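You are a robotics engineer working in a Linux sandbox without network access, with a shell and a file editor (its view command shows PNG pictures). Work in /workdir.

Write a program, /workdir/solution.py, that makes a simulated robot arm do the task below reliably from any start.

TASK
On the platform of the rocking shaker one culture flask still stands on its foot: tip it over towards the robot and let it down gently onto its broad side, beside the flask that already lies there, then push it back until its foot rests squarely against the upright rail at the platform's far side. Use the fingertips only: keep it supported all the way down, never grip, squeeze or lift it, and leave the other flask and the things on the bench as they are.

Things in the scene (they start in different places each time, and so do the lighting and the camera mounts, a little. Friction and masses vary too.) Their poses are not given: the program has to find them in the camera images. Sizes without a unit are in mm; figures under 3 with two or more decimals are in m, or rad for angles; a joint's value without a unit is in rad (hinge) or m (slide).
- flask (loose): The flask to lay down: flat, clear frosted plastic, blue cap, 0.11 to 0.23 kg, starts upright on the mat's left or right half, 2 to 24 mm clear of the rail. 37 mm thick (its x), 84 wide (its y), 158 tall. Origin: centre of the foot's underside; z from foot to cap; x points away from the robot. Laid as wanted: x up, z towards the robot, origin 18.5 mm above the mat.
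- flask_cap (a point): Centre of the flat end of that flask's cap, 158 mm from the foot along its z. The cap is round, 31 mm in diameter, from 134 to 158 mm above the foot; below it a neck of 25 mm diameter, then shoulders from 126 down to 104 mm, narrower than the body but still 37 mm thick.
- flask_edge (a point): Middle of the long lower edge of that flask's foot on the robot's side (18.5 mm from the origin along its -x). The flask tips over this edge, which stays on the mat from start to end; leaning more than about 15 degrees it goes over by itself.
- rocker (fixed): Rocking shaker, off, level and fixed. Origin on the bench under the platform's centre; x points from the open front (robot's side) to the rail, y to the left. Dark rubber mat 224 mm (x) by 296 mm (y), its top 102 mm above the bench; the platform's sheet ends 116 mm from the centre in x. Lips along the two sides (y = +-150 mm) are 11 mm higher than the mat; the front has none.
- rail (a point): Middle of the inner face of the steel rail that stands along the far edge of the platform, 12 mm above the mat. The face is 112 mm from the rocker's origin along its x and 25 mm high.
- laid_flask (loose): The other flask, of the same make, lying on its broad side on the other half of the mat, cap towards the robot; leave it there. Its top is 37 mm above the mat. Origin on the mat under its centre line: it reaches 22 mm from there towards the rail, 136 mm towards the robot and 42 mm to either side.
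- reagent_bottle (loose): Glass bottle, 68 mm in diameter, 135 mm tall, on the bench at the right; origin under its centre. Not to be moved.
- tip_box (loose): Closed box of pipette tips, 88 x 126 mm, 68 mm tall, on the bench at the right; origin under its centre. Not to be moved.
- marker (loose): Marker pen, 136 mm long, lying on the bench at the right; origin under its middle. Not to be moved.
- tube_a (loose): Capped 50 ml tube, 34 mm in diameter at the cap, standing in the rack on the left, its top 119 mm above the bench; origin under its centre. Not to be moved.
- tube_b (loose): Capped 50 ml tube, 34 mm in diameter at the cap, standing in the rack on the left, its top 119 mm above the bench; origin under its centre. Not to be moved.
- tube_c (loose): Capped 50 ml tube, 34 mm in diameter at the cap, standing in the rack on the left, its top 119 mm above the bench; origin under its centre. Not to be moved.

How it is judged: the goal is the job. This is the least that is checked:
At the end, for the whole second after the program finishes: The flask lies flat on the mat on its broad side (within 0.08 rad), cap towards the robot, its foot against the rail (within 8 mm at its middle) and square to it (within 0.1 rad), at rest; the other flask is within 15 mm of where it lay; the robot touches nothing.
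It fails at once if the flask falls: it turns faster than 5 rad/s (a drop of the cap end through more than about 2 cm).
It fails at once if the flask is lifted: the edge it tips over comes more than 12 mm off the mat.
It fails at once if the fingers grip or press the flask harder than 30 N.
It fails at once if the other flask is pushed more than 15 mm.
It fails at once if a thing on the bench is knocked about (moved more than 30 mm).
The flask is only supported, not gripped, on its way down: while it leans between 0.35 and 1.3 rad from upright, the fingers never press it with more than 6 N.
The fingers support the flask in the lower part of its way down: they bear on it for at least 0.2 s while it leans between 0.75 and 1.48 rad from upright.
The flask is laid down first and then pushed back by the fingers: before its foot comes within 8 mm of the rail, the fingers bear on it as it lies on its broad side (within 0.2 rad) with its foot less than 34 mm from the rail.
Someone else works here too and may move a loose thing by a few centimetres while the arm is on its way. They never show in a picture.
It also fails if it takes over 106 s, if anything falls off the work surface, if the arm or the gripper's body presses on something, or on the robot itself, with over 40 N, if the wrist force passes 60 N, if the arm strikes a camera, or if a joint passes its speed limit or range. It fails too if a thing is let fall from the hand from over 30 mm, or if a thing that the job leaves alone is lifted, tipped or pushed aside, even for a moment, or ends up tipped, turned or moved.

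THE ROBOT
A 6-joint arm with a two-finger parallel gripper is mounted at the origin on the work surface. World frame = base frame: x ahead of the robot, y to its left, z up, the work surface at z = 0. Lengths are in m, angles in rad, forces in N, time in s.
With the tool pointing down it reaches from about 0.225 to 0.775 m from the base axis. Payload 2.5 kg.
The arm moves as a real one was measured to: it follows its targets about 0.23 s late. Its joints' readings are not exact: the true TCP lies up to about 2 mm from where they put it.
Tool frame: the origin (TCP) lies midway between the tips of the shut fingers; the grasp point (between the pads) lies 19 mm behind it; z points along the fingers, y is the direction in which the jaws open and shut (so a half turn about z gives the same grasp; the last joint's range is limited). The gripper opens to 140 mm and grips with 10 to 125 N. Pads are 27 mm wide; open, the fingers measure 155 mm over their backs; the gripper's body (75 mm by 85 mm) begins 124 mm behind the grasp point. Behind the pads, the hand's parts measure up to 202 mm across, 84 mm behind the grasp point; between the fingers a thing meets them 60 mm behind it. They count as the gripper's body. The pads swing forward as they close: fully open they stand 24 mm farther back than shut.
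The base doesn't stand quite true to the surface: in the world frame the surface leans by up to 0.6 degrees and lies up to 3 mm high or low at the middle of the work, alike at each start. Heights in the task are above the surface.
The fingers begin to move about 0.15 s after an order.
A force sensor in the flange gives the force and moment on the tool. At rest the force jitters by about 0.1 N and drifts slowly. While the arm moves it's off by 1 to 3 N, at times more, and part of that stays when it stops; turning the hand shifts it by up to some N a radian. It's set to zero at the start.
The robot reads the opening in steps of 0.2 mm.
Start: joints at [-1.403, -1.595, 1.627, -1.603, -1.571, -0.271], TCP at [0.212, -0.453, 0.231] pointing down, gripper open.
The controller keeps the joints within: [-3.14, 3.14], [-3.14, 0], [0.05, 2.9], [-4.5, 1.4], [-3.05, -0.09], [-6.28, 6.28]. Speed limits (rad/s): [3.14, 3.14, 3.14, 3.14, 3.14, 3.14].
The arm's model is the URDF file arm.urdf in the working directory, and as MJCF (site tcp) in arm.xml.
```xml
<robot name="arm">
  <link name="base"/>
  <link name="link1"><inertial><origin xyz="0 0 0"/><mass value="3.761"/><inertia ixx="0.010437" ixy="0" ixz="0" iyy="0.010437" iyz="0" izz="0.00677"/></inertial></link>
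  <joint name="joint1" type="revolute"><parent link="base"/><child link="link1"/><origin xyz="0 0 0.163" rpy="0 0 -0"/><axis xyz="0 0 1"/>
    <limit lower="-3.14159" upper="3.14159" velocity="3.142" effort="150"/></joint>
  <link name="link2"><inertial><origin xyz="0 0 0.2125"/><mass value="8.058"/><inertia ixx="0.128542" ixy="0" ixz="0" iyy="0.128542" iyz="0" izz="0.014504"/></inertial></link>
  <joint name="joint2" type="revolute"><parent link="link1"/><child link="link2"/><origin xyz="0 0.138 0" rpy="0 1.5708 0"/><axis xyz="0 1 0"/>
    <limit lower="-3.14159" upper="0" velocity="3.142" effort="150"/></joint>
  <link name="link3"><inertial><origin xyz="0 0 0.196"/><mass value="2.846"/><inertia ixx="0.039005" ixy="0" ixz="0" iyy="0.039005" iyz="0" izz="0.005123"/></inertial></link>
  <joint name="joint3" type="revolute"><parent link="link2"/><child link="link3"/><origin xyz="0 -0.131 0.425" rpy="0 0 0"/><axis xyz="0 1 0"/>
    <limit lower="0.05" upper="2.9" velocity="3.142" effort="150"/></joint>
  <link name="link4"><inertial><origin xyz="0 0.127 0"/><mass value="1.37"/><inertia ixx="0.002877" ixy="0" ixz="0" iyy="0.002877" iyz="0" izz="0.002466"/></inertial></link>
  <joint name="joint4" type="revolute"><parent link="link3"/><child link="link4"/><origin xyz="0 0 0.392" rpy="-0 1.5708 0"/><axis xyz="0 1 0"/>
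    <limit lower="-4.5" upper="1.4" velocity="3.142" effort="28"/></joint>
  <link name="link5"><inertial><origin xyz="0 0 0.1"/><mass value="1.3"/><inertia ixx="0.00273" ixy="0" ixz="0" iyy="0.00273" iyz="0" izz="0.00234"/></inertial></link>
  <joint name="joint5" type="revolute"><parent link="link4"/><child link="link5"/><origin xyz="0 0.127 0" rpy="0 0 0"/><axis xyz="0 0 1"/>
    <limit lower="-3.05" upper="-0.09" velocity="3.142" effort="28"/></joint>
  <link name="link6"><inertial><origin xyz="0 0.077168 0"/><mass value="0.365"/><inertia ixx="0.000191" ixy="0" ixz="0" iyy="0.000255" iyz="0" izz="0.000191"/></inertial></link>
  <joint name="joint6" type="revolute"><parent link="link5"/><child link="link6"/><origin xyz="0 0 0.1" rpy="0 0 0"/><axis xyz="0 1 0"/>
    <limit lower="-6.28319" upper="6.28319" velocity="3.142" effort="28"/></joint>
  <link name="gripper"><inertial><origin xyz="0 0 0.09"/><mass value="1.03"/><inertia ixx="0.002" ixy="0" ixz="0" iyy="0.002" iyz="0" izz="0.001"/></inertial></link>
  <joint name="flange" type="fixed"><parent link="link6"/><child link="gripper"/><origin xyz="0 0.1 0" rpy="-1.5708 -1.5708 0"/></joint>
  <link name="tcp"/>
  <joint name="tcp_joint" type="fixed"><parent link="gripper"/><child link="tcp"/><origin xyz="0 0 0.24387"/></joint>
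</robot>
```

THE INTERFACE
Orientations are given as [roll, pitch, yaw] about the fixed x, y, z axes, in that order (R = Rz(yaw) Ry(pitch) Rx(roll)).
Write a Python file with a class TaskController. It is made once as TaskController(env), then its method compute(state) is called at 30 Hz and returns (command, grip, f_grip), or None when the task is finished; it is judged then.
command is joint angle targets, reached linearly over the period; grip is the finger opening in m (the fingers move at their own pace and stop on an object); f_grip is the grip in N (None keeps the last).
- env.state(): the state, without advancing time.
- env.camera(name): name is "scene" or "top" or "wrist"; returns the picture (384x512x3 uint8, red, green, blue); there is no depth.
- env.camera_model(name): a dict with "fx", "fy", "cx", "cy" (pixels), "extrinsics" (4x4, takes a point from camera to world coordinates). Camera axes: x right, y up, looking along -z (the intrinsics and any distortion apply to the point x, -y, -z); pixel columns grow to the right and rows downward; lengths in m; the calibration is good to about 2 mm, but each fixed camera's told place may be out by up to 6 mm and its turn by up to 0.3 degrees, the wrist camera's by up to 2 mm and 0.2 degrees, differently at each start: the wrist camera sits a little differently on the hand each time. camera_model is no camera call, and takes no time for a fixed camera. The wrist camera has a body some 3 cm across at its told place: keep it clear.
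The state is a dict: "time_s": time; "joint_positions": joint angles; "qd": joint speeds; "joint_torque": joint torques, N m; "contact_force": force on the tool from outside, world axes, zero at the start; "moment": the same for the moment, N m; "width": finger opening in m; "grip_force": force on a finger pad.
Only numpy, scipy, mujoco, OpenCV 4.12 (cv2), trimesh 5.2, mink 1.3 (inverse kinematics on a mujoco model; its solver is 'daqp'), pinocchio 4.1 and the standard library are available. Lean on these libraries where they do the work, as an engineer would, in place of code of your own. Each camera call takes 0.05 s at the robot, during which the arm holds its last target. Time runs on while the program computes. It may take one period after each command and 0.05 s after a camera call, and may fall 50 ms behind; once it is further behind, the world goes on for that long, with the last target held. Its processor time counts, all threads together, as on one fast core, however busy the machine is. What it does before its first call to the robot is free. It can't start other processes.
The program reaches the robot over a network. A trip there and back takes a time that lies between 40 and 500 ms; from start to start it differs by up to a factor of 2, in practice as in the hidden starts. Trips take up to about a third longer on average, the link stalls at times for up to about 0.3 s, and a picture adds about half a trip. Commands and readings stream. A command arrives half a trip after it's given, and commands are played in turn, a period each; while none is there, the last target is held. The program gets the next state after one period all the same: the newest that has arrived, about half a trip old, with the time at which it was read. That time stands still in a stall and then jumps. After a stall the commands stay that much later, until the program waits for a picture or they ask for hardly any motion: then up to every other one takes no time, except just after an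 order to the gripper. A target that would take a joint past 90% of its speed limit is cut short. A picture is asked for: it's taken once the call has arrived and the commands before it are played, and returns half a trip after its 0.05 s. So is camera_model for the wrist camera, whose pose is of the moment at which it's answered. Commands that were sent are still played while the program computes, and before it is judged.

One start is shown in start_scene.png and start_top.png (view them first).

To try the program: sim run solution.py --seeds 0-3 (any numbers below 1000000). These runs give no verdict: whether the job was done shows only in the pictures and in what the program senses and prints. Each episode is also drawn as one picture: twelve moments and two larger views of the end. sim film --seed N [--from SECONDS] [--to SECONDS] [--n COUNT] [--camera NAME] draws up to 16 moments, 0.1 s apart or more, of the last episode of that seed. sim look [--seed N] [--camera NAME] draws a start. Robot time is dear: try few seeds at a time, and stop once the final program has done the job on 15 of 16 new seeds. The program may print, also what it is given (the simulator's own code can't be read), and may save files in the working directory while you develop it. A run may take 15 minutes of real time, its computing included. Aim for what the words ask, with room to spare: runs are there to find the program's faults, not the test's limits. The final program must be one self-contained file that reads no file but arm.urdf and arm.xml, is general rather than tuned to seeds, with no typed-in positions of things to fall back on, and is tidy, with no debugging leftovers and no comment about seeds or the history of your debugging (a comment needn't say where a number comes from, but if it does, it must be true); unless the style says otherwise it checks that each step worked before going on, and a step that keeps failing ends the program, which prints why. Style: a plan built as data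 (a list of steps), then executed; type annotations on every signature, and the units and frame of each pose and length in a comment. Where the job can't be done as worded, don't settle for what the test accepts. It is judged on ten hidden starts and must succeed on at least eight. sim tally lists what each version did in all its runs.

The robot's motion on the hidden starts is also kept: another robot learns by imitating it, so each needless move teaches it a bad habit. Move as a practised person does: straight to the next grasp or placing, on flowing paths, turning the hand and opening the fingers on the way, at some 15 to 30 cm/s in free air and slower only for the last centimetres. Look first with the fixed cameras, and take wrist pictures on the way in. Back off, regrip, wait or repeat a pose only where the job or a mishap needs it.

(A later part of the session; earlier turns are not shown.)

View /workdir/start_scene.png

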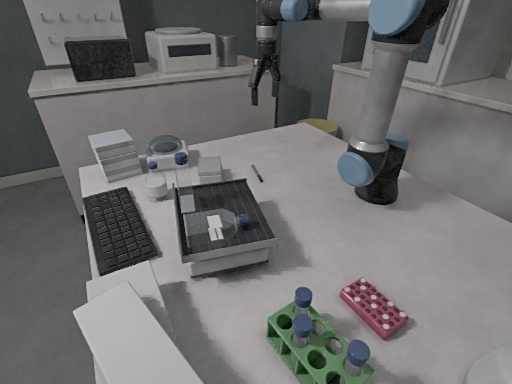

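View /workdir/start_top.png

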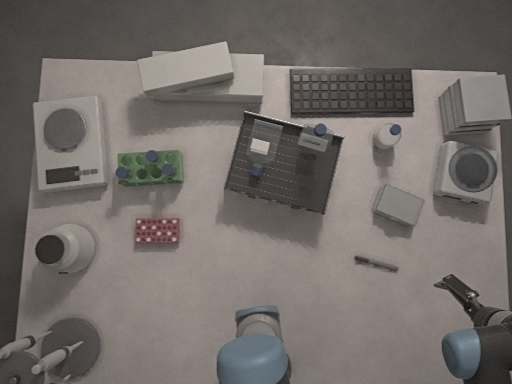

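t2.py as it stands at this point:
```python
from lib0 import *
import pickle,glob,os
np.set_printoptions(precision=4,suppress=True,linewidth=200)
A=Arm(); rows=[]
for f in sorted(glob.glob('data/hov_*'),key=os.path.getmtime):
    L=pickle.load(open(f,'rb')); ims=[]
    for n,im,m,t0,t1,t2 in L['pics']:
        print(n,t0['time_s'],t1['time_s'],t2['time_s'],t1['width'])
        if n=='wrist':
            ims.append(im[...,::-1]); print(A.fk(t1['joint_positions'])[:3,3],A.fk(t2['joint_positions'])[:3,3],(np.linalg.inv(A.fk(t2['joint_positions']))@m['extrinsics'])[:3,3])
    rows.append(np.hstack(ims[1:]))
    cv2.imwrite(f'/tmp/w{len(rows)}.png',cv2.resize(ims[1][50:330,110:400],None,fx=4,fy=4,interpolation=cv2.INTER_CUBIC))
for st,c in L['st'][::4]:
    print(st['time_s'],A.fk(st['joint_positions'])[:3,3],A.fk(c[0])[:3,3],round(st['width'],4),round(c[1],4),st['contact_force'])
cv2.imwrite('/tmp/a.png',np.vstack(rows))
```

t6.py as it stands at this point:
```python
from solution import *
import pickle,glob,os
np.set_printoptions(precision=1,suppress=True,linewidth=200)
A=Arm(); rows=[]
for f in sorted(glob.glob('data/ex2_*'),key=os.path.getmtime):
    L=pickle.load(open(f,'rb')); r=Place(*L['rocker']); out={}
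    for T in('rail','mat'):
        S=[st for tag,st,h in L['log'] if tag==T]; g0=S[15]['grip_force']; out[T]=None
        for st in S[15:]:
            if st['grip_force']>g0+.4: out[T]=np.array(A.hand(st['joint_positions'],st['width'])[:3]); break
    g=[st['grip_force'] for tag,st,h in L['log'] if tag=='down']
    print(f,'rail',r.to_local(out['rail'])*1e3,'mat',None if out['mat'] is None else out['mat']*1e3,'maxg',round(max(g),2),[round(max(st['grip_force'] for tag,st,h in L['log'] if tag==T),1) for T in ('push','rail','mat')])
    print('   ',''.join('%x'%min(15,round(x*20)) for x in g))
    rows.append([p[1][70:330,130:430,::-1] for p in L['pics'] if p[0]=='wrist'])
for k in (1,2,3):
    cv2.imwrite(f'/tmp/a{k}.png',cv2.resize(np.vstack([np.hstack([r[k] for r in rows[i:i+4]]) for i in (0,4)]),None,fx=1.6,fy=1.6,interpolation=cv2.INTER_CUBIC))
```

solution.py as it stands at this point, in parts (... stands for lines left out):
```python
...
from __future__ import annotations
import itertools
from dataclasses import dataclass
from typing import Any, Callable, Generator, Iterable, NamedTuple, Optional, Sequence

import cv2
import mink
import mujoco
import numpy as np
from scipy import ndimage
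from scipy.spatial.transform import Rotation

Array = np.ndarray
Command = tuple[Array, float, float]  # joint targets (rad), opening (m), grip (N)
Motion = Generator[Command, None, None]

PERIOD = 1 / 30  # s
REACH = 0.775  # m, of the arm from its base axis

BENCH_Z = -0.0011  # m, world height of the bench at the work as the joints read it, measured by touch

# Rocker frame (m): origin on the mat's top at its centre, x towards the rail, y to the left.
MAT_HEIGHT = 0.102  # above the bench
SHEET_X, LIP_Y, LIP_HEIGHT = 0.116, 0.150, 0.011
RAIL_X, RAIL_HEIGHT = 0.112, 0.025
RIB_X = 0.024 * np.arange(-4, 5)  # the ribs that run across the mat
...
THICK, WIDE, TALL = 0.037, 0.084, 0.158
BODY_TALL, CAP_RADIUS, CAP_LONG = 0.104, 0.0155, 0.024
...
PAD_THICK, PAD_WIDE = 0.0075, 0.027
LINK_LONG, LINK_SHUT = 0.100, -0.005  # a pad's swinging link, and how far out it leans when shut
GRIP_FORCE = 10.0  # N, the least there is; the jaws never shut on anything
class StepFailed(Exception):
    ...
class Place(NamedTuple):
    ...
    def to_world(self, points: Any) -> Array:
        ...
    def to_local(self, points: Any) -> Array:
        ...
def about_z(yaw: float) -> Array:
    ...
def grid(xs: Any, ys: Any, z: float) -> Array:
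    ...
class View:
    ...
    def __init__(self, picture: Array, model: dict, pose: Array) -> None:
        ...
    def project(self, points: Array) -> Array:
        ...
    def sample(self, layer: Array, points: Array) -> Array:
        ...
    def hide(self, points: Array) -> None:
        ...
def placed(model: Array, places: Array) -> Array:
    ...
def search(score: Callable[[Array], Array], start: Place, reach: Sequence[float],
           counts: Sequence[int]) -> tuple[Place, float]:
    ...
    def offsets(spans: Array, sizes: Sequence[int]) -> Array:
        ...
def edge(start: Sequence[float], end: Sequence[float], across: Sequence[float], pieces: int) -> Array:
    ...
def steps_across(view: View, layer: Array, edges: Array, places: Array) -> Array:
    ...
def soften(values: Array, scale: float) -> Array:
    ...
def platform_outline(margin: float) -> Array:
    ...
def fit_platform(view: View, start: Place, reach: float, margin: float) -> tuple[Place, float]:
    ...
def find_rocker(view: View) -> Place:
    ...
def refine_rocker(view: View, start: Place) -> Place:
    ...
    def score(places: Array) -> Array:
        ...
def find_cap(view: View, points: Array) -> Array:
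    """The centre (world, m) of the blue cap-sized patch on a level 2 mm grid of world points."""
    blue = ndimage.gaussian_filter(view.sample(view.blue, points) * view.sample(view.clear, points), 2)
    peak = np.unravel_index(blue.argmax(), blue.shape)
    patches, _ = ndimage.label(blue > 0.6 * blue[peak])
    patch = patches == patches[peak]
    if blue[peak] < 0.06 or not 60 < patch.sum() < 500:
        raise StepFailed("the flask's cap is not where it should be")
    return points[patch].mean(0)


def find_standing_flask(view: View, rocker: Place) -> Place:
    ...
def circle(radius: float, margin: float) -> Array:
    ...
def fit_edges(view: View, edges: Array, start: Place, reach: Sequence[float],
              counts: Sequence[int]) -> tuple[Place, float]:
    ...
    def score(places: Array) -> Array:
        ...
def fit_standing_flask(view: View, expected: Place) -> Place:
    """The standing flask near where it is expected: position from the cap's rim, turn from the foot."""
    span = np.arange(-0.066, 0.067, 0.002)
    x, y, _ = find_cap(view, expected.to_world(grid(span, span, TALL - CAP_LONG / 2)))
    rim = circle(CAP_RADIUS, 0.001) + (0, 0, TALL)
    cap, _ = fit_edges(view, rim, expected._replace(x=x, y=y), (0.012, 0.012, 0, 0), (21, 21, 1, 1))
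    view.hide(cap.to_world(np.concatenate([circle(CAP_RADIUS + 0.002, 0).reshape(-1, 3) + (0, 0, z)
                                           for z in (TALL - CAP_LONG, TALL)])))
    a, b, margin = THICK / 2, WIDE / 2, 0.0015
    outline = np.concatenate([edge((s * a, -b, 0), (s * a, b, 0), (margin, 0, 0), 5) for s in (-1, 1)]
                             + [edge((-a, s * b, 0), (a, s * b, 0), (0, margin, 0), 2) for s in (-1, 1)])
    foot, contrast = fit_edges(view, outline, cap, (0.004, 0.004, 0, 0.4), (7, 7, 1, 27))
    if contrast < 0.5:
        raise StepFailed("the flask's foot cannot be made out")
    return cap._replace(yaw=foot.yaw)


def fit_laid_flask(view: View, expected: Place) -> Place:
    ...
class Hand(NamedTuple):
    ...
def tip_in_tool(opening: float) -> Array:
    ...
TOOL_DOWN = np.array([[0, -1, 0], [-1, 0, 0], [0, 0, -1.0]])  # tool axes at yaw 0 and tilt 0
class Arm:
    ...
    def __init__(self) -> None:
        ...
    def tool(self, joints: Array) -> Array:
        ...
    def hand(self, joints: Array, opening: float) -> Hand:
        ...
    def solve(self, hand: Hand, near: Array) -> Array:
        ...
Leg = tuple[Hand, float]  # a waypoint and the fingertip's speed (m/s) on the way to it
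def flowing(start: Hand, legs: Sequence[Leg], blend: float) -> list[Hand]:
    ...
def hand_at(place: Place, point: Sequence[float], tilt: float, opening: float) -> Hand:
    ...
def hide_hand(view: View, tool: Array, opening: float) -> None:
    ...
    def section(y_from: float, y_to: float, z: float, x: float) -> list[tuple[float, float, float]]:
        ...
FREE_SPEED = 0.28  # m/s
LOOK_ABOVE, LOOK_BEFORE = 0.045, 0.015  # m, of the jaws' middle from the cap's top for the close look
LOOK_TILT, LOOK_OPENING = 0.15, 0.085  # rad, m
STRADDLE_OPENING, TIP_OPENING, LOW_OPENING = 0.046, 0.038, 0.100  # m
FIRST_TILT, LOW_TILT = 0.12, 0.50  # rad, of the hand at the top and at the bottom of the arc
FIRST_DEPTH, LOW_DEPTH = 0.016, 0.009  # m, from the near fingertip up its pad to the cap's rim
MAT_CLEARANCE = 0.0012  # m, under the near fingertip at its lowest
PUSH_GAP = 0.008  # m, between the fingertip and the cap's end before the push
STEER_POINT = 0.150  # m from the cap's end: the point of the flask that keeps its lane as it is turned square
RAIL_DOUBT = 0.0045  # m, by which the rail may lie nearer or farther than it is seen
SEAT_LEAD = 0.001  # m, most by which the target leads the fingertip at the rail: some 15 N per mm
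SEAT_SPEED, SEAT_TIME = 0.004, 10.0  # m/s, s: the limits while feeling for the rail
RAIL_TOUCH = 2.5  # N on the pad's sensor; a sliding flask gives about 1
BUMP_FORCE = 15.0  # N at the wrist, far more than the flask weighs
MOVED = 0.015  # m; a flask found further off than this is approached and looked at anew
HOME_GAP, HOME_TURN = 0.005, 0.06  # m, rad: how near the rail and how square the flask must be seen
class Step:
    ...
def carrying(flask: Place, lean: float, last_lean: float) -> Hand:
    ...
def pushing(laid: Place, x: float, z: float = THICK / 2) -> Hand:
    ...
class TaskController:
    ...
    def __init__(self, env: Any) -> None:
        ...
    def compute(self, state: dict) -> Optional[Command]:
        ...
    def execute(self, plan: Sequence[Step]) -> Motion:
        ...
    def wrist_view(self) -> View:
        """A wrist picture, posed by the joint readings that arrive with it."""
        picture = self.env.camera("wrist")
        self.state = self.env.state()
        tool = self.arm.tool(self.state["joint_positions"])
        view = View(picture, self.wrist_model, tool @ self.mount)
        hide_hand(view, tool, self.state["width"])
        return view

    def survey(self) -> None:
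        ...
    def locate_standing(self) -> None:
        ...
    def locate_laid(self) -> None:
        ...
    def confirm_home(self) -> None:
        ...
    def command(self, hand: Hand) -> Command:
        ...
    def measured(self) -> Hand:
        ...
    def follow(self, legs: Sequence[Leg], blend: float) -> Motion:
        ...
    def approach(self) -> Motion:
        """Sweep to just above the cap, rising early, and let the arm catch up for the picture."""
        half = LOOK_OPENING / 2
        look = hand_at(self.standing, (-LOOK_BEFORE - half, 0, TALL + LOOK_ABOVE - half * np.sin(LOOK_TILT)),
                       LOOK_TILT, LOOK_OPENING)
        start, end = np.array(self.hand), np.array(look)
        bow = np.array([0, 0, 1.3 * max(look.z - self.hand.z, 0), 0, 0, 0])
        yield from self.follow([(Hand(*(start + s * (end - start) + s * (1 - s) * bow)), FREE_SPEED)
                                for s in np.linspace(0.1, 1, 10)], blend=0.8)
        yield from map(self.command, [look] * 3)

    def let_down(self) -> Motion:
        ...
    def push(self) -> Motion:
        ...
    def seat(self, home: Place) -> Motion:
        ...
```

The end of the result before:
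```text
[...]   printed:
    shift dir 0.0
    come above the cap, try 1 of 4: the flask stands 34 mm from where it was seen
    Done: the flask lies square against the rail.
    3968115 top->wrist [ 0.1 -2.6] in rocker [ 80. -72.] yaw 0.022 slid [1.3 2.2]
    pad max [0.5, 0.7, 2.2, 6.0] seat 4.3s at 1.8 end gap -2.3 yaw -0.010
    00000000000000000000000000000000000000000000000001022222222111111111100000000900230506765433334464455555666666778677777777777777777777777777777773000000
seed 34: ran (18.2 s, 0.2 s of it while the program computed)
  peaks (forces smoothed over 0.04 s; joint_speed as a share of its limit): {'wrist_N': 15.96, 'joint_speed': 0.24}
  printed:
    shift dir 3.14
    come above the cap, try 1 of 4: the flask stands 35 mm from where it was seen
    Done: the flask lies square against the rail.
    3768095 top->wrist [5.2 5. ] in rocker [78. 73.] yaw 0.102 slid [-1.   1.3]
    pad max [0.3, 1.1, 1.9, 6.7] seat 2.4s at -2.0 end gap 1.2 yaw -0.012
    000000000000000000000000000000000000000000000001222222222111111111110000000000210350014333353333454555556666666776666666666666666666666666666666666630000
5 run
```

```bash
cd /workdir; cat > t10.py <<'E'
from solution import *
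import pickle,glob,os
np.set_printoptions(precision=1,suppress=True,linewidth=200)
A=Arm(); ims=[]
def wv(L,p):
    T=A.tool(p[3]['joint_positions']); v=View(p[1],L['wm'],T@L['mount']); hide_hand(v,T,p[3]['width']); return v
for f in sorted(glob.glob('data/dev_*'),key=os.path.getmtime):
    L=pickle.load(open(f,'rb')); r=Place(*L['rocker']); print(f)
    p=L['pics'][0]; r0=find_rocker(View(p[1],p[2],p[2]['extrinsics']))
    for p in L['pics'][1:]:
        st=p[3]; h=A.hand(st['joint_positions'],st['width']); prev=[l for l in L['log'] if l[1]['time_s']<st['time_s']]; cmd=prev[-1][2]
        v=wv(L,p); o=fit_platform(v,r0,.015,.004)[0]; rr=refine_rocker(v,r0)
        print('  t',st['time_s'],prev[-1][1]['time_s'],'to go',(np.array(cmd[:3])-h[:3])*1e3,'outline',r.to_local(o[:3])*1e3,'ribs',r.to_local(rr[:3])*1e3,'yaw mrad',round(1e3*(o.yaw-r.yaw)),round(1e3*(rr.yaw-r.yaw)))
    p=L['pics'][-3]; im=cv2.resize(p[1][...,::-1],None,fx=3,fy=3,interpolation=cv2.INTER_CUBIC); v=wv(L,p)
    for x in RIB_X:
        for q in v.project(r.to_world(grid([x],np.linspace(-.14,.14,8),0)))[0]: cv2.circle(im,tuple(int(round(3*c+1)) for c in q),1,(0,0,255))
    for q in v.project(r.to_world(grid([RAIL_X],np.linspace(-.14,.14,8),.025)))[0]: cv2.circle(im,tuple(int(round(3*c+1)) for c in q),1,(0,255,0))
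    ims.append(im[200:800,660:1300])
cv2.imwrite('/tmp/a.png',np.vstack([np.hstack(ims[i:i+3]) for i in (0,3,6)]))
E
python t10.py
```

View /tmp/a.png

```text
data/dev_3888761.pkl
  t 3.9917 3.7083 to go [0.5 0.6 0. ] outline [-2.3 -0.5  0. ] ribs [0. 0. 0.] yaw mrad 8 0
  t 9.45 9.1667 to go [-0.3  0.1  1. ] outline [-1.9 -4.2  0. ] ribs [ 0.2 -3.8  0. ] yaw mrad 4 1
  t 13.7667 13.4833 to go [-1.8  0.4  4.8] outline [-0.6 -4.3  0. ] ribs [-0.5 -4.2  0. ] yaw mrad -1 -4
data/dev_3984705.pkl
  t 4.5167 4.1 to go [0.3 0.4 0. ] outline [ 0.5 -0.   0. ] ribs [0. 0. 0.] yaw mrad 0 0
  t 10.0917 9.675 to go [-0.2 -0.   0.8] outline [-0.8  3.4  0. ] ribs [-0.2  3.4  0. ] yaw mrad 1 -3
  t 15.2667 14.85 to go [-1.2  0.   3.2] outline [ 1.1 -0.3  0. ] ribs [-0.5 -0.3  0. ] yaw mrad -6 -4
data/dev_3704577.pkl
  t 4.4833 4.0417 to go [0.3 0.4 0. ] outline [-1.2  0.1  0. ] ribs [0. 0. 0.] yaw mrad -2 0
  t 10.0833 9.65 to go [-0.2 -0.   0.7] outline [-1.8 -4.   0. ] ribs [-3.1 -3.9  0. ] yaw mrad -1 14
  t 14.65 14.2167 to go [-1.2  0.   3.2] outline [-0.5  1.   0. ] ribs [-1.3  1.   0. ] yaw mrad 11 2
data/dev_3978562.pkl
  t 4.875 4.375 to go [0.2 0.3 0. ] outline [-0.7 -0.1  0. ] ribs [0. 0. 0.] yaw mrad 0 0
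  t 10.5167 10.025 to go [-0.2  0.   0.5] outline [-1.2 -5.4  0. ] ribs [-0.1 -5.1  0. ] yaw mrad 1 1
  t 16.0417 15.55 to go [-1.   0.1  2.5] outline [1.5 1.6 0. ] ribs [-2.2  0.8  0. ] yaw mrad 0 -9
data/dev_3778357.pkl
  t 4.0667 3.7083 to go [0.6 0.4 0. ] outline [-1.9  0.6  0. ] ribs [3.  0.7 0. ] yaw mrad -2 -2
  t 5.575 5.225 to go [-0.4  0.3 -0. ] outline [-5.  -0.1  0. ] ribs [0. 0. 0.] yaw mrad -5 -1
  t 11.0 10.6417 to go [-0.2  0.   0.8] outline [-1.5 -2.5  0. ] ribs [ 1.9 -2.5  0. ] yaw mrad 6 1
  t 18.325 17.9667 to go [-1.4  0.2  3.9] outline [ 0.7 -1.9  0. ] ribs [ 2.5 -1.8  0. ] yaw mrad 10 4
data/dev_3795087.pkl
  t 4.3917 4.0 to go [0.4 0.5 0. ] outline [ 1.2 -0.7  0. ] ribs [ 1.7 -0.7  0. ] yaw mrad -5 1
  t 6.0583 5.6583 to go [0.1 0.4 0. ] outline [ 0.9 -0.   0. ] ribs [ 0. -0.  0.] yaw mrad -20 -1
  t 11.5667 11.175 to go [-0.2  0.   0.7] outline [-0.4 -3.1  0. ] ribs [ 0.6 -3.1  0. ] yaw mrad -7 2
  t 16.4583 16.0667 to go [-1.3  0.   3.4] outline [1.9 1.2 0. ] ribs [0.8 1.2 0. ] yaw mrad 3 2
data/dev_3916650.pkl
  t 4.525 4.225 to go [0.4 0.6 0. ] outline [1.2 1.4 0. ] ribs [1.2 1.4 0. ] yaw mrad -14 -4
  t 6.0167 5.7167 to go [-0.4 -0.5 -0. ] outline [0.7 0.1 0. ] ribs [ 0. -0.  0.] yaw mrad -16 0
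  t 11.425 11.1333 to go [-0.3  0.   1. ] outline [ 0.5 29.5  0. ] ribs [ 1.7 29.7  0. ] yaw mrad 15 -1
  t 16.7917 16.4917 to go [-1.7  0.1  4.5] outline [3.4 4.4 0. ] ribs [0.1 4.1 0. ] yaw mrad -15 -21
data/dev_3968115.pkl
  t 4.4 3.9583 to go [0.3 0.3 0. ] outline [-1.7  0.1  0. ] ribs [2.7 0.7 0. ] yaw mrad -2 -3
  t 6.075 5.6333 to go [-0.4 -0.1 -0. ] outline [-2.6 -0.   0. ] ribs [-0.   0.3  0. ] yaw mrad 26 0
  t 11.7583 11.2167 to go [-0.3  0.   0.8] outline [ 1.2 -2.7  0. ] ribs [ 3.  -2.4  0. ] yaw mrad 4 3
  t 18.6333 18.1917 to go [-1.1  0.2  2.9] outline [ 4.  -2.3  0. ] ribs [ 2.8 -2.5  0. ] yaw mrad -1 4
data/dev_3768095.pkl
  t 4.6583 4.2167 to go [0.3 0.5 0. ] outline [-0.7  1.6  0. ] ribs [-0.4  1.6  0. ] yaw mrad -14 -4
  t 6.2167 5.775 to go [ 0.4 -0.   0. ] outline [-0.2  0.   0. ] ribs [0. 0. 0.] yaw mrad -10 0
  t 11.7667 11.325 to go [-0.2 -0.   0.6] outline [-1.7 -4.3  0. ] ribs [-1.  -4.3  0. ] yaw mrad 0 -11
  t 16.775 16.2917 to go [-1.1 -0.1  2.7] outline [-1.1  3.8  0. ] ribs [-0.6  3.8  0. ] yaw mrad 5 4
```

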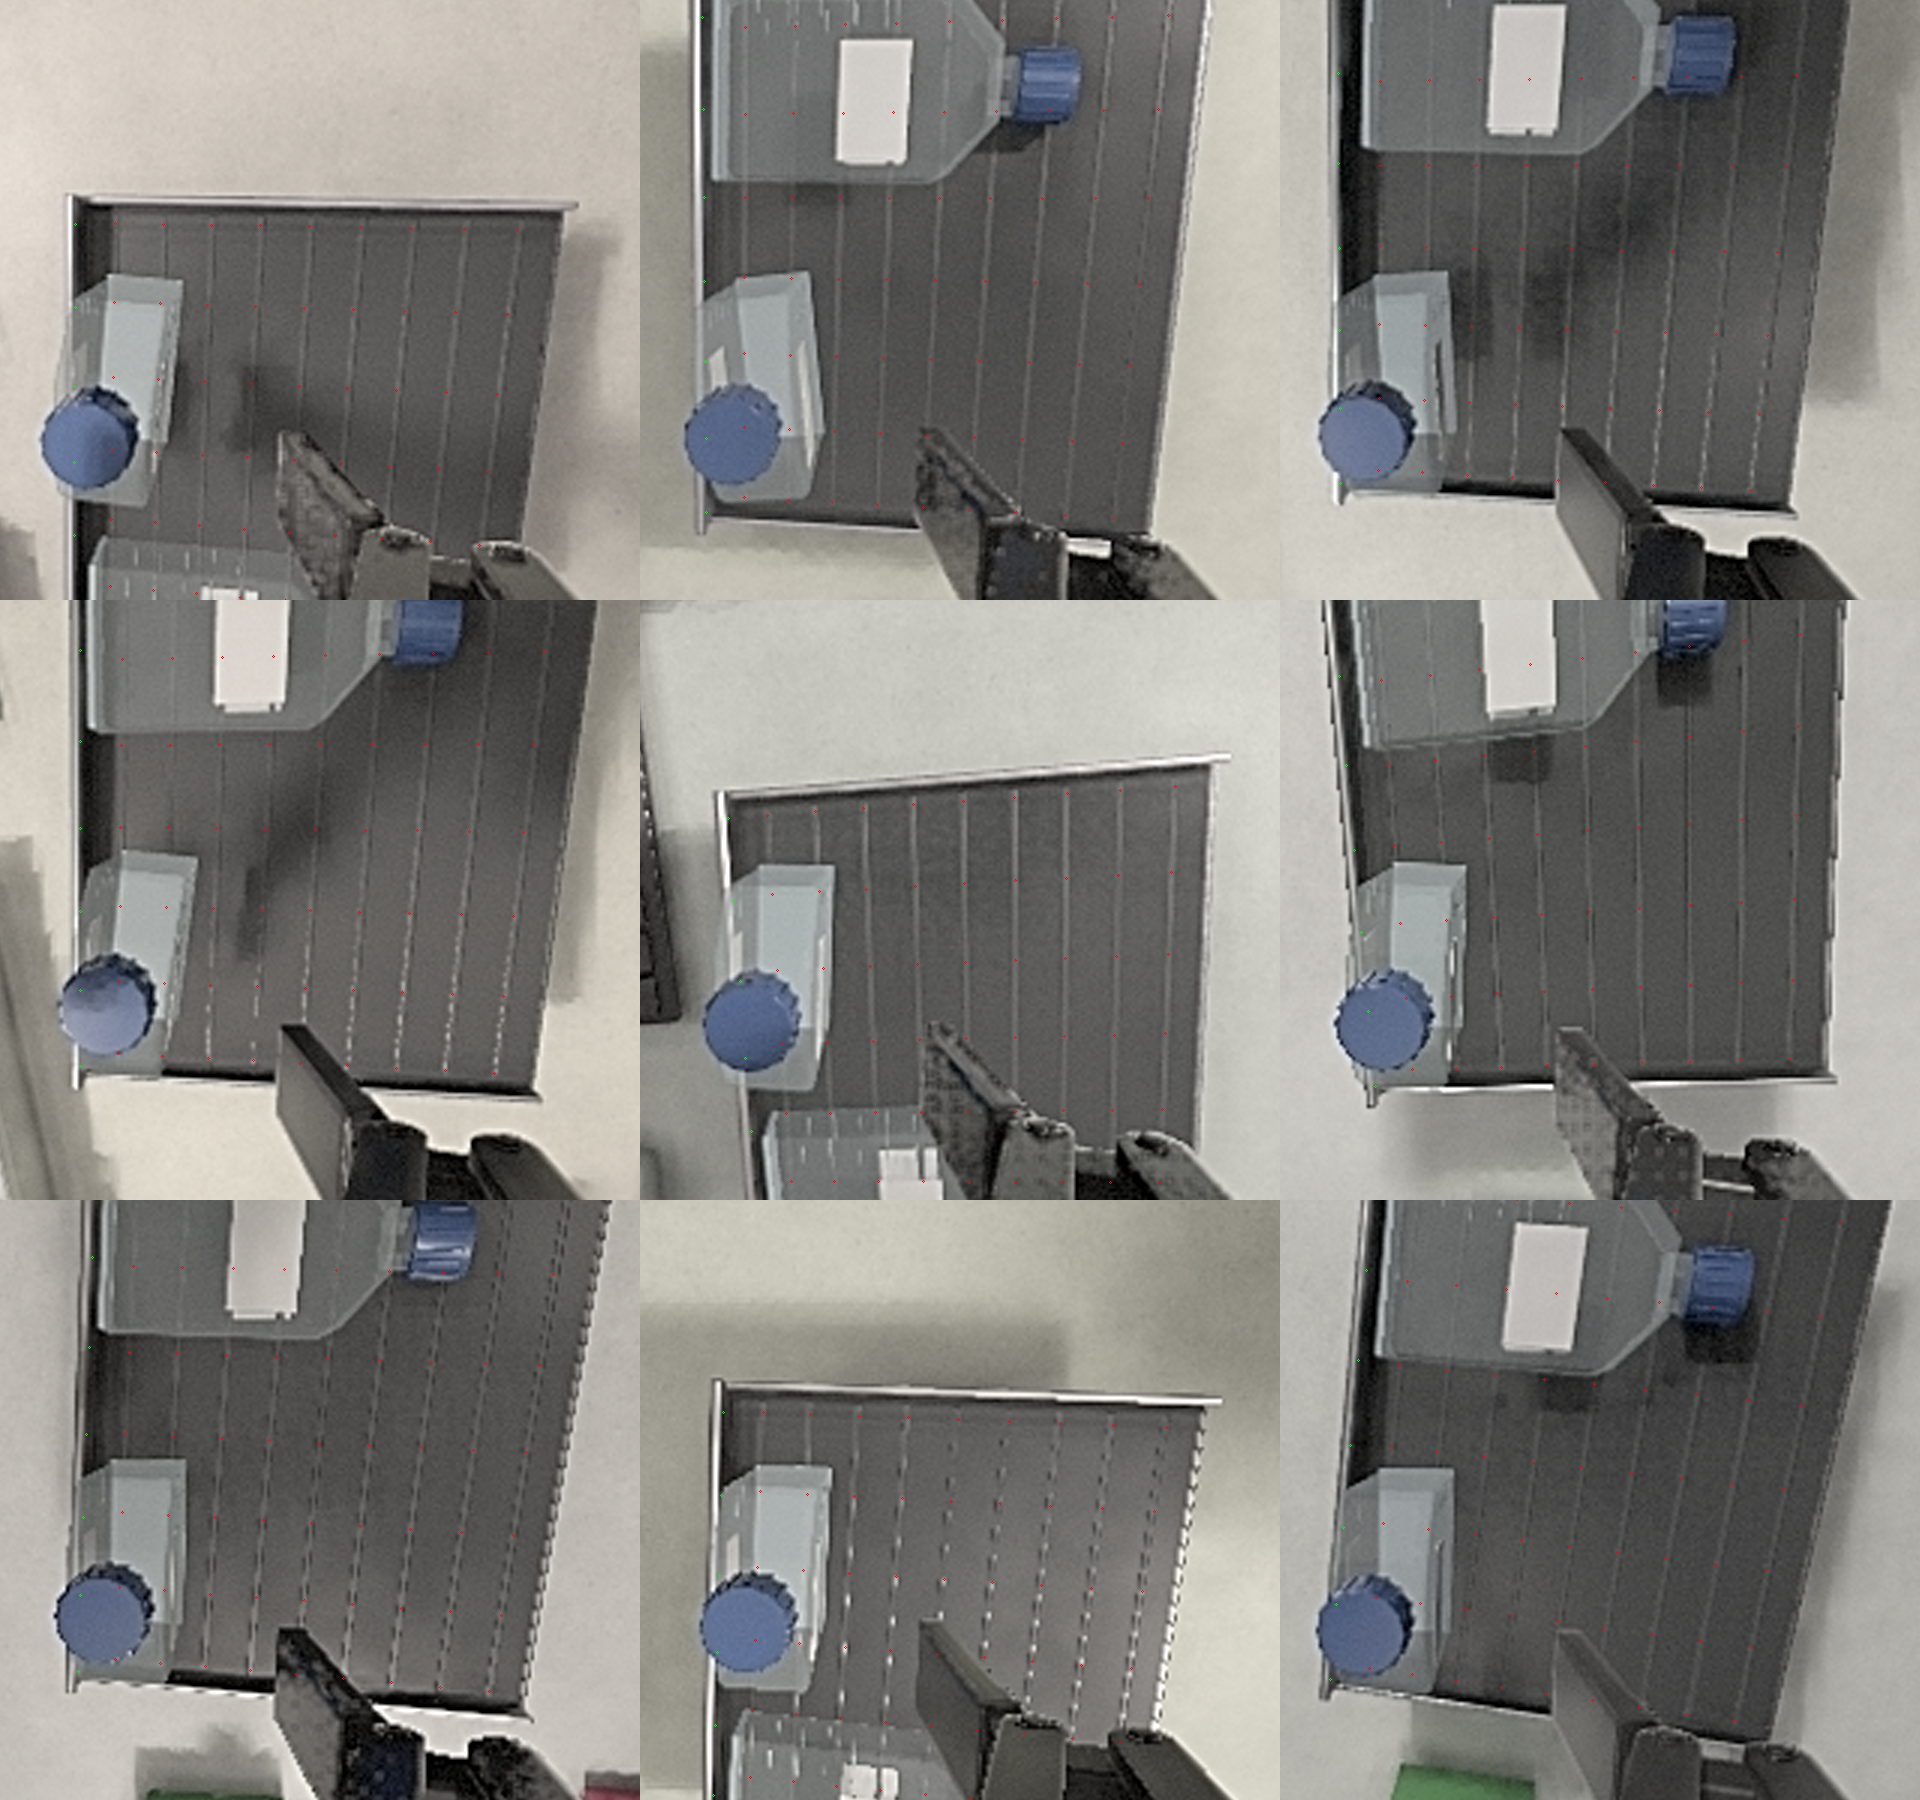

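```bash
cd /workdir; cat > t11.py <<'E'
from solution import *
import pickle,glob,os
np.set_printoptions(precision=1,suppress=True,linewidth=200)
A=Arm()
def wv(im,m,mount,st,tau):
    T=A.tool(st['joint_positions']-tau*st['qd']); v=View(im,m,T@mount); hide_hand(v,T,st['width']); return v
mount=pickle.load(open(glob.glob('data/dev_*')[0],'rb'))['mount']
for f in glob.glob('data/hov_*'):
    P=pickle.load(open(f,'rb'))['pics']; t=View(P[0][1],P[0][2],P[0][2]['extrinsics']); e=find_standing_flask(t,find_rocker(t))
    ref=fit_standing_flask(wv(P[2][1],P[2][2],mount,P[2][4],0),e)
    print('hov',[np.subtract(fit_standing_flask(wv(P[1][1],P[1][2],mount,P[1][4],tau),e),ref)[:2]*1e3 for tau in (0,.1,.15,.2,.25)])
for f in glob.glob('data/dev_*'):
    L=pickle.load(open(f,'rb')); P=L['pics']
    if len(P)<5: continue
    e=Place(*L['flask'])
    print('dev',[np.subtract(*[fit_standing_flask(wv(p[1],L['wm'],mount,p[3],tau),e) for p in P[1:3]])[:2]*1e3 for tau in (0,.1,.15,.2,.25)])
E
python t11.py
```

```text
hov [array([5.7, 3.1]), array([3.9, 1.8]), array([2.3, 0.7]), array([ 0.7, -0.5]), array([-0.9, -1.6])]
hov [array([6.2, 4.8]), array([4. , 3.2]), array([2.9, 2.1]), array([1.8, 1.5]), array([0.7, 0.5])]
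dev [array([3.6, 0.1]), array([2.6, 0. ]), array([ 2. , -0.1]), array([ 1.5, -0.2]), array([ 1. , -0.3])]
dev [array([-4.9, -4.5]), array([-4.9, -4.9]), array([-4.9, -4.9]), array([-4.9, -5.2]), array([-4.9, -5.4])]
dev [array([ 1.7, -1.3]), array([ 1.1, -1.7]), array([ 0.9, -1.8]), array([ 0.7, -2.1]), array([ 0.4, -2.3])]
dev [array([ 1.3, -0.3]), array([ 0.8, -0.4]), array([ 0.6, -0.4]), array([ 0.3, -0.4]), array([ 0.2, -0.5])]
dev [array([0.5, 1.2]), array([-0.4,  0.4]), array([-0.8, -0. ]), array([-1.1, -0.4]), array([-1.5, -1. ])]
```

```bash
cd /workdir; cat > t12.py <<'E'
from solution import *
from scipy.interpolate import CubicHermiteSpline as H
import pickle,glob,os
np.set_printoptions(precision=1,suppress=True,linewidth=200)
A=Arm()
def wv(im,m,mount,s0,st,tau):
    q=H([s0['time_s'],st['time_s']],[s0['joint_positions'],st['joint_positions']],[s0['qd'],st['qd']])(st['time_s']-tau)
    T=A.tool(q); v=View(im,m,T@mount); hide_hand(v,T,st['width']); return v
mount=pickle.load(open(glob.glob('data/dev_*')[0],'rb'))['mount']; TA=(0,.08,.12,.16,.2,.25)
for f in glob.glob('data/hov_*'):
    P=pickle.load(open(f,'rb'))['pics']; t=View(P[0][1],P[0][2],P[0][2]['extrinsics']); e=find_standing_flask(t,find_rocker(t))
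    ref=fit_standing_flask(wv(P[2][1],P[2][2],mount,P[2][3],P[2][4],0),e)
    print('hov',P[1][4]['time_s']-P[1][3]['time_s'],[np.subtract(fit_standing_flask(wv(P[1][1],P[1][2],mount,P[1][3],P[1][4],tau),e),ref)[:2]*1e3 for tau in TA])
for f in glob.glob('data/dev_*'):
    L=pickle.load(open(f,'rb')); P=L['pics']
    if len(P)<5: continue
    e=Place(*L['rocker']); pv=lambda p:[l[1] for l in L['log'] if l[1]['time_s']<p[3]['time_s']][-1]
    print('dev',[np.subtract(*[refine_rocker(wv(p[1],L['wm'],mount,pv(p),p[3],tau),e) for p in P[1:3]])[:1]*1e3 for tau in TA])
E
python t12.py
```

```text
hov 0.2833999999999999 [array([5.7, 3.1]), array([3.7, 1.6]), array([ 1.2, -0.1]), array([-1.6, -2.3]), array([-4.9, -4.5]), array([-9.8, -7.7])]
hov 0.41670000000000007 [array([6.2, 4.8]), array([3.7, 2.8]), array([1.8, 1.3]), array([-0.3, -0.3]), array([-2.9, -2.4]), array([-6.7, -5.6])]
dev [array([3.]), array([2.]), array([1.2]), array([0.1]), array([-1.6]), array([-4.1])]
dev [array([-0.5]), array([-0.3]), array([0.]), array([0.2]), array([0.7]), array([1.2])]
dev [array([4.3]), array([2.2]), array([1.6]), array([0.8]), array([1.3]), array([0.3])]
dev [array([1.7]), array([1.3]), array([1.1]), array([0.6]), array([0.]), array([-1.1])]
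dev [array([1.3]), array([0.5]), array([-0.1]), array([-0.8]), array([-2.]), array([-3.7])]
```

```bash
cd /workdir; python - <<'E'
s=open('solution.py').read()
s=s.replace('''        """A wrist picture, posed by the joint readings that arrive with it."""
        picture = self.env.camera("wrist")
        self.state = self.env.state()
        tool = self.arm.tool(self.state["joint_positions"])
''','''        """A wrist picture, posed by the joint readings before and after it."""
        before = self.state
        picture = self.env.camera("wrist")
        self.state = self.env.state()
        span = max(self.state["time_s"] - before["time_s"], PICTURE_AGE)
        joints = CubicHermiteSpline([-span, 0], [before["joint_positions"], self.state["joint_positions"]],
                                    [before["qd"], self.state["qd"]])
        tool = self.arm.tool(joints(-PICTURE_AGE))
''')
s=s.replace("from scipy import ndimage\n","from scipy import ndimage\nfrom scipy.interpolate import CubicHermiteSpline\n")
s=s.replace("REACH = 0.775","PICTURE_AGE = 0.14  # s, by which a wrist picture is older than the reading that follows it\nREACH = 0.775")
s=s.replace("[look] * 3","[look] * 6")
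s=s.replace("not 60 < patch.sum() < 500","not 15 < patch.sum() < 600").replace("blue[peak] < 0.06","blue[peak] < 0.05")
s=s.replace("(0.012, 0.012, 0, 0), (21, 21, 1, 1))","(0.018, 0.018, 0, 0), (31, 31, 1, 1))")
s=s.replace('''    rim = circle(CAP_RADIUS, 0.001)''','''    # Glare may leave only the cap's side blue, so its rim is sought well around the patch.
    rim = circle(CAP_RADIUS, 0.001)''')
open('solution.py','w').write(s)
E
cat > t13.py <<'E'
from solution import *
import pickle,glob,os
np.set_printoptions(precision=1,suppress=True,linewidth=200)
A=Arm()
for f in glob.glob('data/dev_*')+glob.glob('data/ex2_*'):
    L=pickle.load(open(f,'rb')); p=[p for p in L['pics'] if p[0]=='wrist'][-3]; fl=Place(*L['flask']); e=fl._replace(yaw=L['rocker'][3],x=fl.x+.005); out=[]
    for g in (0,.5,.8,1):
        T=A.tool(p[3]['joint_positions']); v=View(p[1],L['wm'],T@L['mount'])
        m=np.zeros((384,512),np.uint8); cv2.fillConvexPoly(m,(v.project(fl.to_world(circle(CAP_RADIUS,0).reshape(-1,3)[::2]+(0,0,TALL)))*16).astype(np.int32),255,cv2.LINE_AA,4)
        a=(m/255*g)[...,None]; v=View((p[1]*(1-a)+a*np.array([215,212,208])).astype(np.uint8),L['wm'],T@L['mount']); hide_hand(v,T,p[3]['width'])
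        try: out.append((np.subtract(fit_standing_flask(v,e),fl)*1e3)[[0,1,3]])
        except StepFailed as x: out.append(str(x)[:16])
    print(*out)
E
python t13.py
```

```text
[-0.3 -0.1  2.7] [-2.7 -3.2  2.7] [ 0.1 -0.1 -3.1] [ 0.  -0.1  0.8]
[ 0.2  0.2 -1.5] [-0.2 -0.5 -1.5] [-0.6 -0.1 -3.4] [-0.1 -0.  -3.4]
[ 0.1  0.1 -1.3] [-0.6 -0.1  2.5] [-0.6 -0.3  0.6] [-0.5 -0.2 -1.3]
[-0.   0.1 -3.1] [-0.3  0.3 -3.1] [ 1.  -0.3  0.8] [0.3 0.  0.8]
[-0.1  0.1  1.3] [-0.1  0.7  1.3] [ 0.1  0.2 -0.6] [ 0.  -0.1  1.3]
[ 0.   0.  -1.3] [-0.6  0.  -1.3] [ 0.1  0.1 -1.3] [ 0.   0.  -1.3]
[ 0.   0.1 -4.2] [-0.2 -1.2 -0.4] [-0.4  0.  -2.3] [-0.6  0.  -0.4]
[-0.1  0.1 -1.9] [ 0.  -1.  -1.9] [-0.4 -0.  -1.9] [-0.3 -0.   2. ]
[-0.1  0.1  2.8] [-0.5  0.2  2.8] [-0.3  0.2 -1. ] [-0.3 -0.1  4.8]
[ 0.1 -0.   0. ] [-0.6  0.2 -1.9] [ 0.1 -0.   0. ] [ 0.1 -0.   0. ]
[ 1.4 -0.4  0. ] [ 0.2 -0.5  0. ] [-0.7  0.2 -3.8] [-0.3 -0.1 -3.8]
[ 0.  -0.  -1.9] [-0.3  0.6  1.9] [0.2 0.  0. ] [ 0.  -0.   1.9]
[-2.9 -2.7  0. ] [0.2 0.8 0. ] [ 0.1 -0.  -1.9] [-0.  -0.1  0. ]
[ 0.1 -0.   1.9] [ -7.8  11.4 113.5] [-0.5 -0.2  1.9] [-0.3 -0.2  1.9]
[-1.3 -4.1 -1.9] [-0.4 -0.1 -1.9] [-1.1 -4.6  0. ] the flask's foot
[-0.  -0.1  1.9] [ 1.2 -1.3  0. ] [-0.6  0.1  0. ] [-0.3 -0.   0. ]
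[-2.8 -3.4  1.9] [-0.2 -0.6  0. ] [-0.6  0.3 -0. ] [-0.5  0.   1.9]
```

```bash
cd /workdir; python - <<'E'
s=open('solution.py').read()
s=s.replace('''    rim = circle(CAP_RADIUS, 0.001) + (0, 0, TALL)
    cap, _ = fit_edges(view, rim, expected._replace(x=x, y=y), (0.018, 0.018, 0, 0), (31, 31, 1, 1))
''','''    rough, ring = expected._replace(x=x, y=y), circle(CAP_RADIUS, 0.001)
    facing = ring.mean((1, 2)) @ rough.to_local(view.pose[:3, 3]) > 0
    rims = np.concatenate([ring + (0, 0, TALL), ring[facing] + (0, 0, TALL - CAP_LONG)])
    cap, _ = fit_edges(view, rims, rough, (0.015, 0.015, 0, 0), (31, 31, 1, 1))
''').replace("so its rim is sought","so its rims are sought").replace("position from the cap's rim,","position from the cap's rims,")
open('solution.py','w').write(s)
E
python t13.py
```

```text
[0.1 0.7 0.8] [-0.1  0.5  0.8] [0.7 0.5 0.8] [0.6 0.3 0.8]
[0.2 0.2 2.3] [-0.1 -0.3 -1.5] [-0.2 -0.2 -3.4] [-0.1 -0.2 -3.4]
[0.2 0.2 0.6] [ 0.2 -0.2  2.5] [-0.2 -0.1  0.6] [-0.1 -0.1 -1.3]
[ 3.1  3.5 -3.1] [ 2.8  2.3 -3.1] [ 2.2  1.9 -3.1] [-4.1 10.7 27.7]
[-0.2  0.2  1.3] [-0.5  0.5 -2.5] [0.5 0.1 1.3] [ 0.4  0.  -0.6]
[ 0.1  0.2 -3.2] [-0.1  0.3 -3.2] [-0.   0.1 -1.3] [ 0.3  0.3 -3.2]
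[ 0.   0.2 -2.3] [-0.4  0.9 -2.3] [-0.3  0.3 -0.4] [-0.3  0.1 -2.3]
[-0.1  0.3  0. ] [-0.1 -0.4 -1.9] [-0.4  0.1  0. ] [-0.3  0.2 -1.9]
[-0.1  0.2  0.9] [-0.5  0.1  4.8] [-0.4  0.   0.9] [-0.3 -0.1 -1. ]
[0.1 0.4 1.9] [-0.6  0.5  0. ] [0.7 0.3 0. ] [0.5 0.2 1.9]
[ 1.2  1.2 -5.8] [ 1.2  0.7 -5.8] [ 0.8  0.3 -1.9] [ 0.5  0.4 -5.8]
[0.1 0.2 0. ] [-0.1  0.6  0. ] [0.2 0.3 0. ] [0.1 0.4 1.9]
[ 0.2  0.7 -1.9] [ 0.1  0.8 -1.9] [ 0.1  0.3 -3.8] [-0.   0.3  0. ]
[1.1 1.  0. ] [0.5 1.  0. ] [0.3 0.6 0. ] [0.2 0.2 0. ]
[-0.1  0.2 -3.8] [-0.4 -0.  -5.8] the flask's foot the flask's foot
[1.3 0.8 0. ] [ 1.4 -0.4  0. ] [0.3 0.2 0. ] [0.3 0.4 0. ]
[0.  0.1 0. ] [-0.1 -0.2  1.9] [-0.3  0.2  0. ] the flask's foot
```

```bash
cd /workdir; sed -i 's/(0.015, 0.015, 0, 0), (31, 31, 1, 1)/(0.021, 0.021, 0, 0), (37, 37, 1, 1)/' solution.py; python t13.py;  cat solution.py dev.txt > exp.py; sim run exp.py --seeds 40-47 | grep -v drawn
```

```text
[ 0.1  0.7 -1.2] [-0.1  0.4  0.8] [-0.1  0.4  0.8] [0.6 0.3 2.7]
[ 0.2  0.3 -1.5] [-0.2 -0.3  4.3] [-0.3 -0.3 -1.5] [-0.1 -0.3 -1.5]
[ 0.1  0.2 -1.3] [ 0.3 -0.3 -1.3] [-0.2 -0.1  0.6] [-0.2 -0.1  2.5]
[3.2 3.5 0.8] [ 2.9  3.7 -3.1] the flask's foot [0.3 0.3 2.7]
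[-0.1  0.2  1.3] [-0.6  0.6  1.3] [ 0.5  0.1 -0.6] [ 0.4  0.1 -2.5]
[ 0.1  0.2 -1.3] [-0.2  0.2  0.7] [ 0.   0.1 -1.3] [ 0.3  0.2 -3.2]
[ 0.   0.2 -2.3] [ 0.  -0.6 -0.4] [-0.3  0.3 -0.4] [-0.3  0.2 -0.4]
[-0.   0.2 -1.9] [-0.1 -0.4  2. ] [-0.4  0.  -1.9] [-0.2  0.2 -1.9]
[-0.2  0.2  2.8] [-0.5  0.1 -1. ] [-0.4  0.1  2.8] [-0.3 -0.1 -1. ]
[0.1 0.5 0. ] [-0.5  0.5 -1.9] [ 0.7  0.5 -1.9] [0.5 0.3 0. ]
[ 1.2  1.2 -3.8] [1.3 0.7 0. ] [ 0.7  0.4 -1.9] [ 0.4  0.4 -5.8]
[0.2 0.2 1.9] [-0.1  0.6  1.9] [0.2 0.2 0. ] [0.1 0.4 3.8]
[ 0.2  0.8 -1.9] [ 0.2  0.9 -1.9] [0.1 0.4 0. ] [ 0.   0.3 -1.9]
[1.  1.  1.9] [0.5 1.1 0. ] [0.  0.2 0. ] [0.2 0.2 0. ]
[-0.1  0.3 -3.8] [-0.4 -0.  -3.8] [ 0.5  0.2 -3.8] the flask's foot
[1.3 0.7 1.9] [ 1.4 -0.4  1.9] [0.2 0.1 0. ] [0.2 0.4 0. ]
[-0.   0.2 -1.9] [-0.1 -0.3  1.9] [-0.3  0.2  1.9] [-0.3 -0.1  1.9]
seed 40: ran (15.89 s, 0.27 s of it while the program computed)
  peaks (forces smoothed over 0.04 s; joint_speed as a share of its limit): {'wrist_N': 11.62, 'joint_speed': 0.26}
  printed:
    Done: the flask lies square against the rail.
    3821090 top->wrist [10.9  5.5] in rocker [81. 74.] yaw -0.038 slid [ 1.  -0.6]
    pad max [0.5, 0.5, 2.4, 5.1] seat 1.9s at -2.2 end gap -0.1 yaw 0.006
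    0000000000000000000000000000000000000000000000133222222111111111100000000000011232221122233344455566667777777977777777777777777666666666666666666600000000
seed 41: ran (16.42 s, 0.33 s of it while the program computed)
  peaks (forces smoothed over 0.04 s; joint_speed as a share of its limit): {'wrist_N': 13.26, 'joint_speed': 0.22}
  printed:
    Done: the flask lies square against the rail.
    3648746 top->wrist [ 3.2 -6.9] in rocker [84. 65.] yaw 0.027 slid [-0.5 -1.9]
    pad max [0.3, 0.7, 2.4, 5.7] seat 2.6s at -0.2 end gap 0.6 yaw 0.005
    00000000000000000000000000000000000000000000222221111111111110000000000100113455542222222223333334444444447544555555555555555554455555555555500000000000
seed 42: ran (16.54 s, 0.25 s of it while the program computed)
  peaks (forces smoothed over 0.04 s; joint_speed as a share of its limit): {'wrist_N': 14.41, 'joint_speed': 0.21}
  printed:
    Done: the flask lies square against the rail.
    3769061 top->wrist [-0.4  4.1] in rocker [ 77. -69.] yaw 0.084 slid [0.2 1.2]
    pad max [0.6, 1.1, 2.3, 6.2] seat 2.3s at -2.1 end gap 0.8 yaw -0.006
    000000000000000000000000000000000000000000000012133222222211111111000000000042544077634333444645555666557bc54755c655566686686668686666677777777777774000
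seed 43: ran (16.75 s, 0.21 s of it while the program computed)
  peaks (forces smoothed over 0.04 s; joint_speed as a share of its limit): {'wrist_N': 12.69, 'joint_speed': 0.2}
  printed:
    Done: the flask lies square against the rail.
    4001621 top->wrist [ 2.  -2.5] in rocker [ 82. -72.] yaw -0.051 slid [-0.7 -0.8]
    pad max [0.3, 0.7, 2.4, 5.4] seat 3.1s at -0.0 end gap -0.3 yaw 0.001
    00000000000000000000000000000000000000000000032221111111111111100000000001001124444221122222222333333444444464444444444444444444444444444444444400000000
seed 44: ran (15.89 s, 0.19 s of it while the program computed)
  peaks (forces smoothed over 0.04 s; joint_speed as a share of its limit): {'wrist_N': 12.69, 'joint_speed': 0.19}
  printed:
    Done: the flask lies square against the rail.
    3950379 top->wrist [-1.3  3.5] in rocker [ 83. -68.] yaw -0.022 slid [-0.4  0.3]
    pad max [0.4, 0.7, 2.4, 5.4] seat 2.3s at -1.9 end gap 0.4 yaw 0.003
    00000000000000000000000000000000000000000000002222222111111111110000000000012443465422222223333344444444555586655555555555566555555555555555555555000000
seed 45: ran (18.22 s, 0.19 s of it while the program computed)
  peaks (forces smoothed over 0.04 s; joint_speed as a share of its limit): {'wrist_N': 15.05, 'joint_speed': 0.22}
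  printed:
    Done: the flask lies square against the rail.
    3757276 top->wrist [-3.2  6.5] in rocker [80. 70.] yaw 0.025 slid [-0.7 -1.6]
    pad max [0.5, 1.7, 2.4, 6.3] seat 3.7s at 0.2 end gap -0.7 yaw -0.008
    0000000000000000000000000000000000000000000000a322332222222111111110000000010244457776544444445555666667777777878888887878888887888888888888888884000000
seed 46: ran (16.97 s, 0.17 s of it while the program computed)
  peaks (forces smoothed over 0.04 s; joint_speed as a share of its limit): {'wrist_N': 13.65, 'joint_speed': 0.21}
  printed:
    Done: the flask lies square against the rail.
    3883037 top->wrist [1.6 0.5] in rocker [ 82. -66.] yaw 0.079 slid [-0.7  1.5]
    pad max [0.3, 0.9, 2.5, 5.8] seat 3.2s at -0.4 end gap -0.1 yaw 0.001
    00000000000000000000000000000000000000000000000222221111111111110000000000001234345532222222223333334444444457545555545555555545544444444555555555000000
seed 47: ran (16.12 s, 0.17 s of it while the program computed)
  peaks (forces smoothed over 0.04 s; joint_speed as a share of its limit): {'wrist_N': 13.68, 'joint_speed': 0.25}
  printed:
    Done: the flask lies square against the rail.
    3999740 top->wrist [-4.3 -7.4] in rocker [ 81. -73.] yaw 0.088 slid [ 0.6 -0.8]
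    pad max [0.4, 0.7, 2.4, 5.9] seat 2.6s at -0.7 end gap 0.1 yaw 0.001
    00000000000000000000000000000000000000000003222322222221111111110000000003433457776544444455555666677777888788888888888888888788888888888888810000000000
8 run
```

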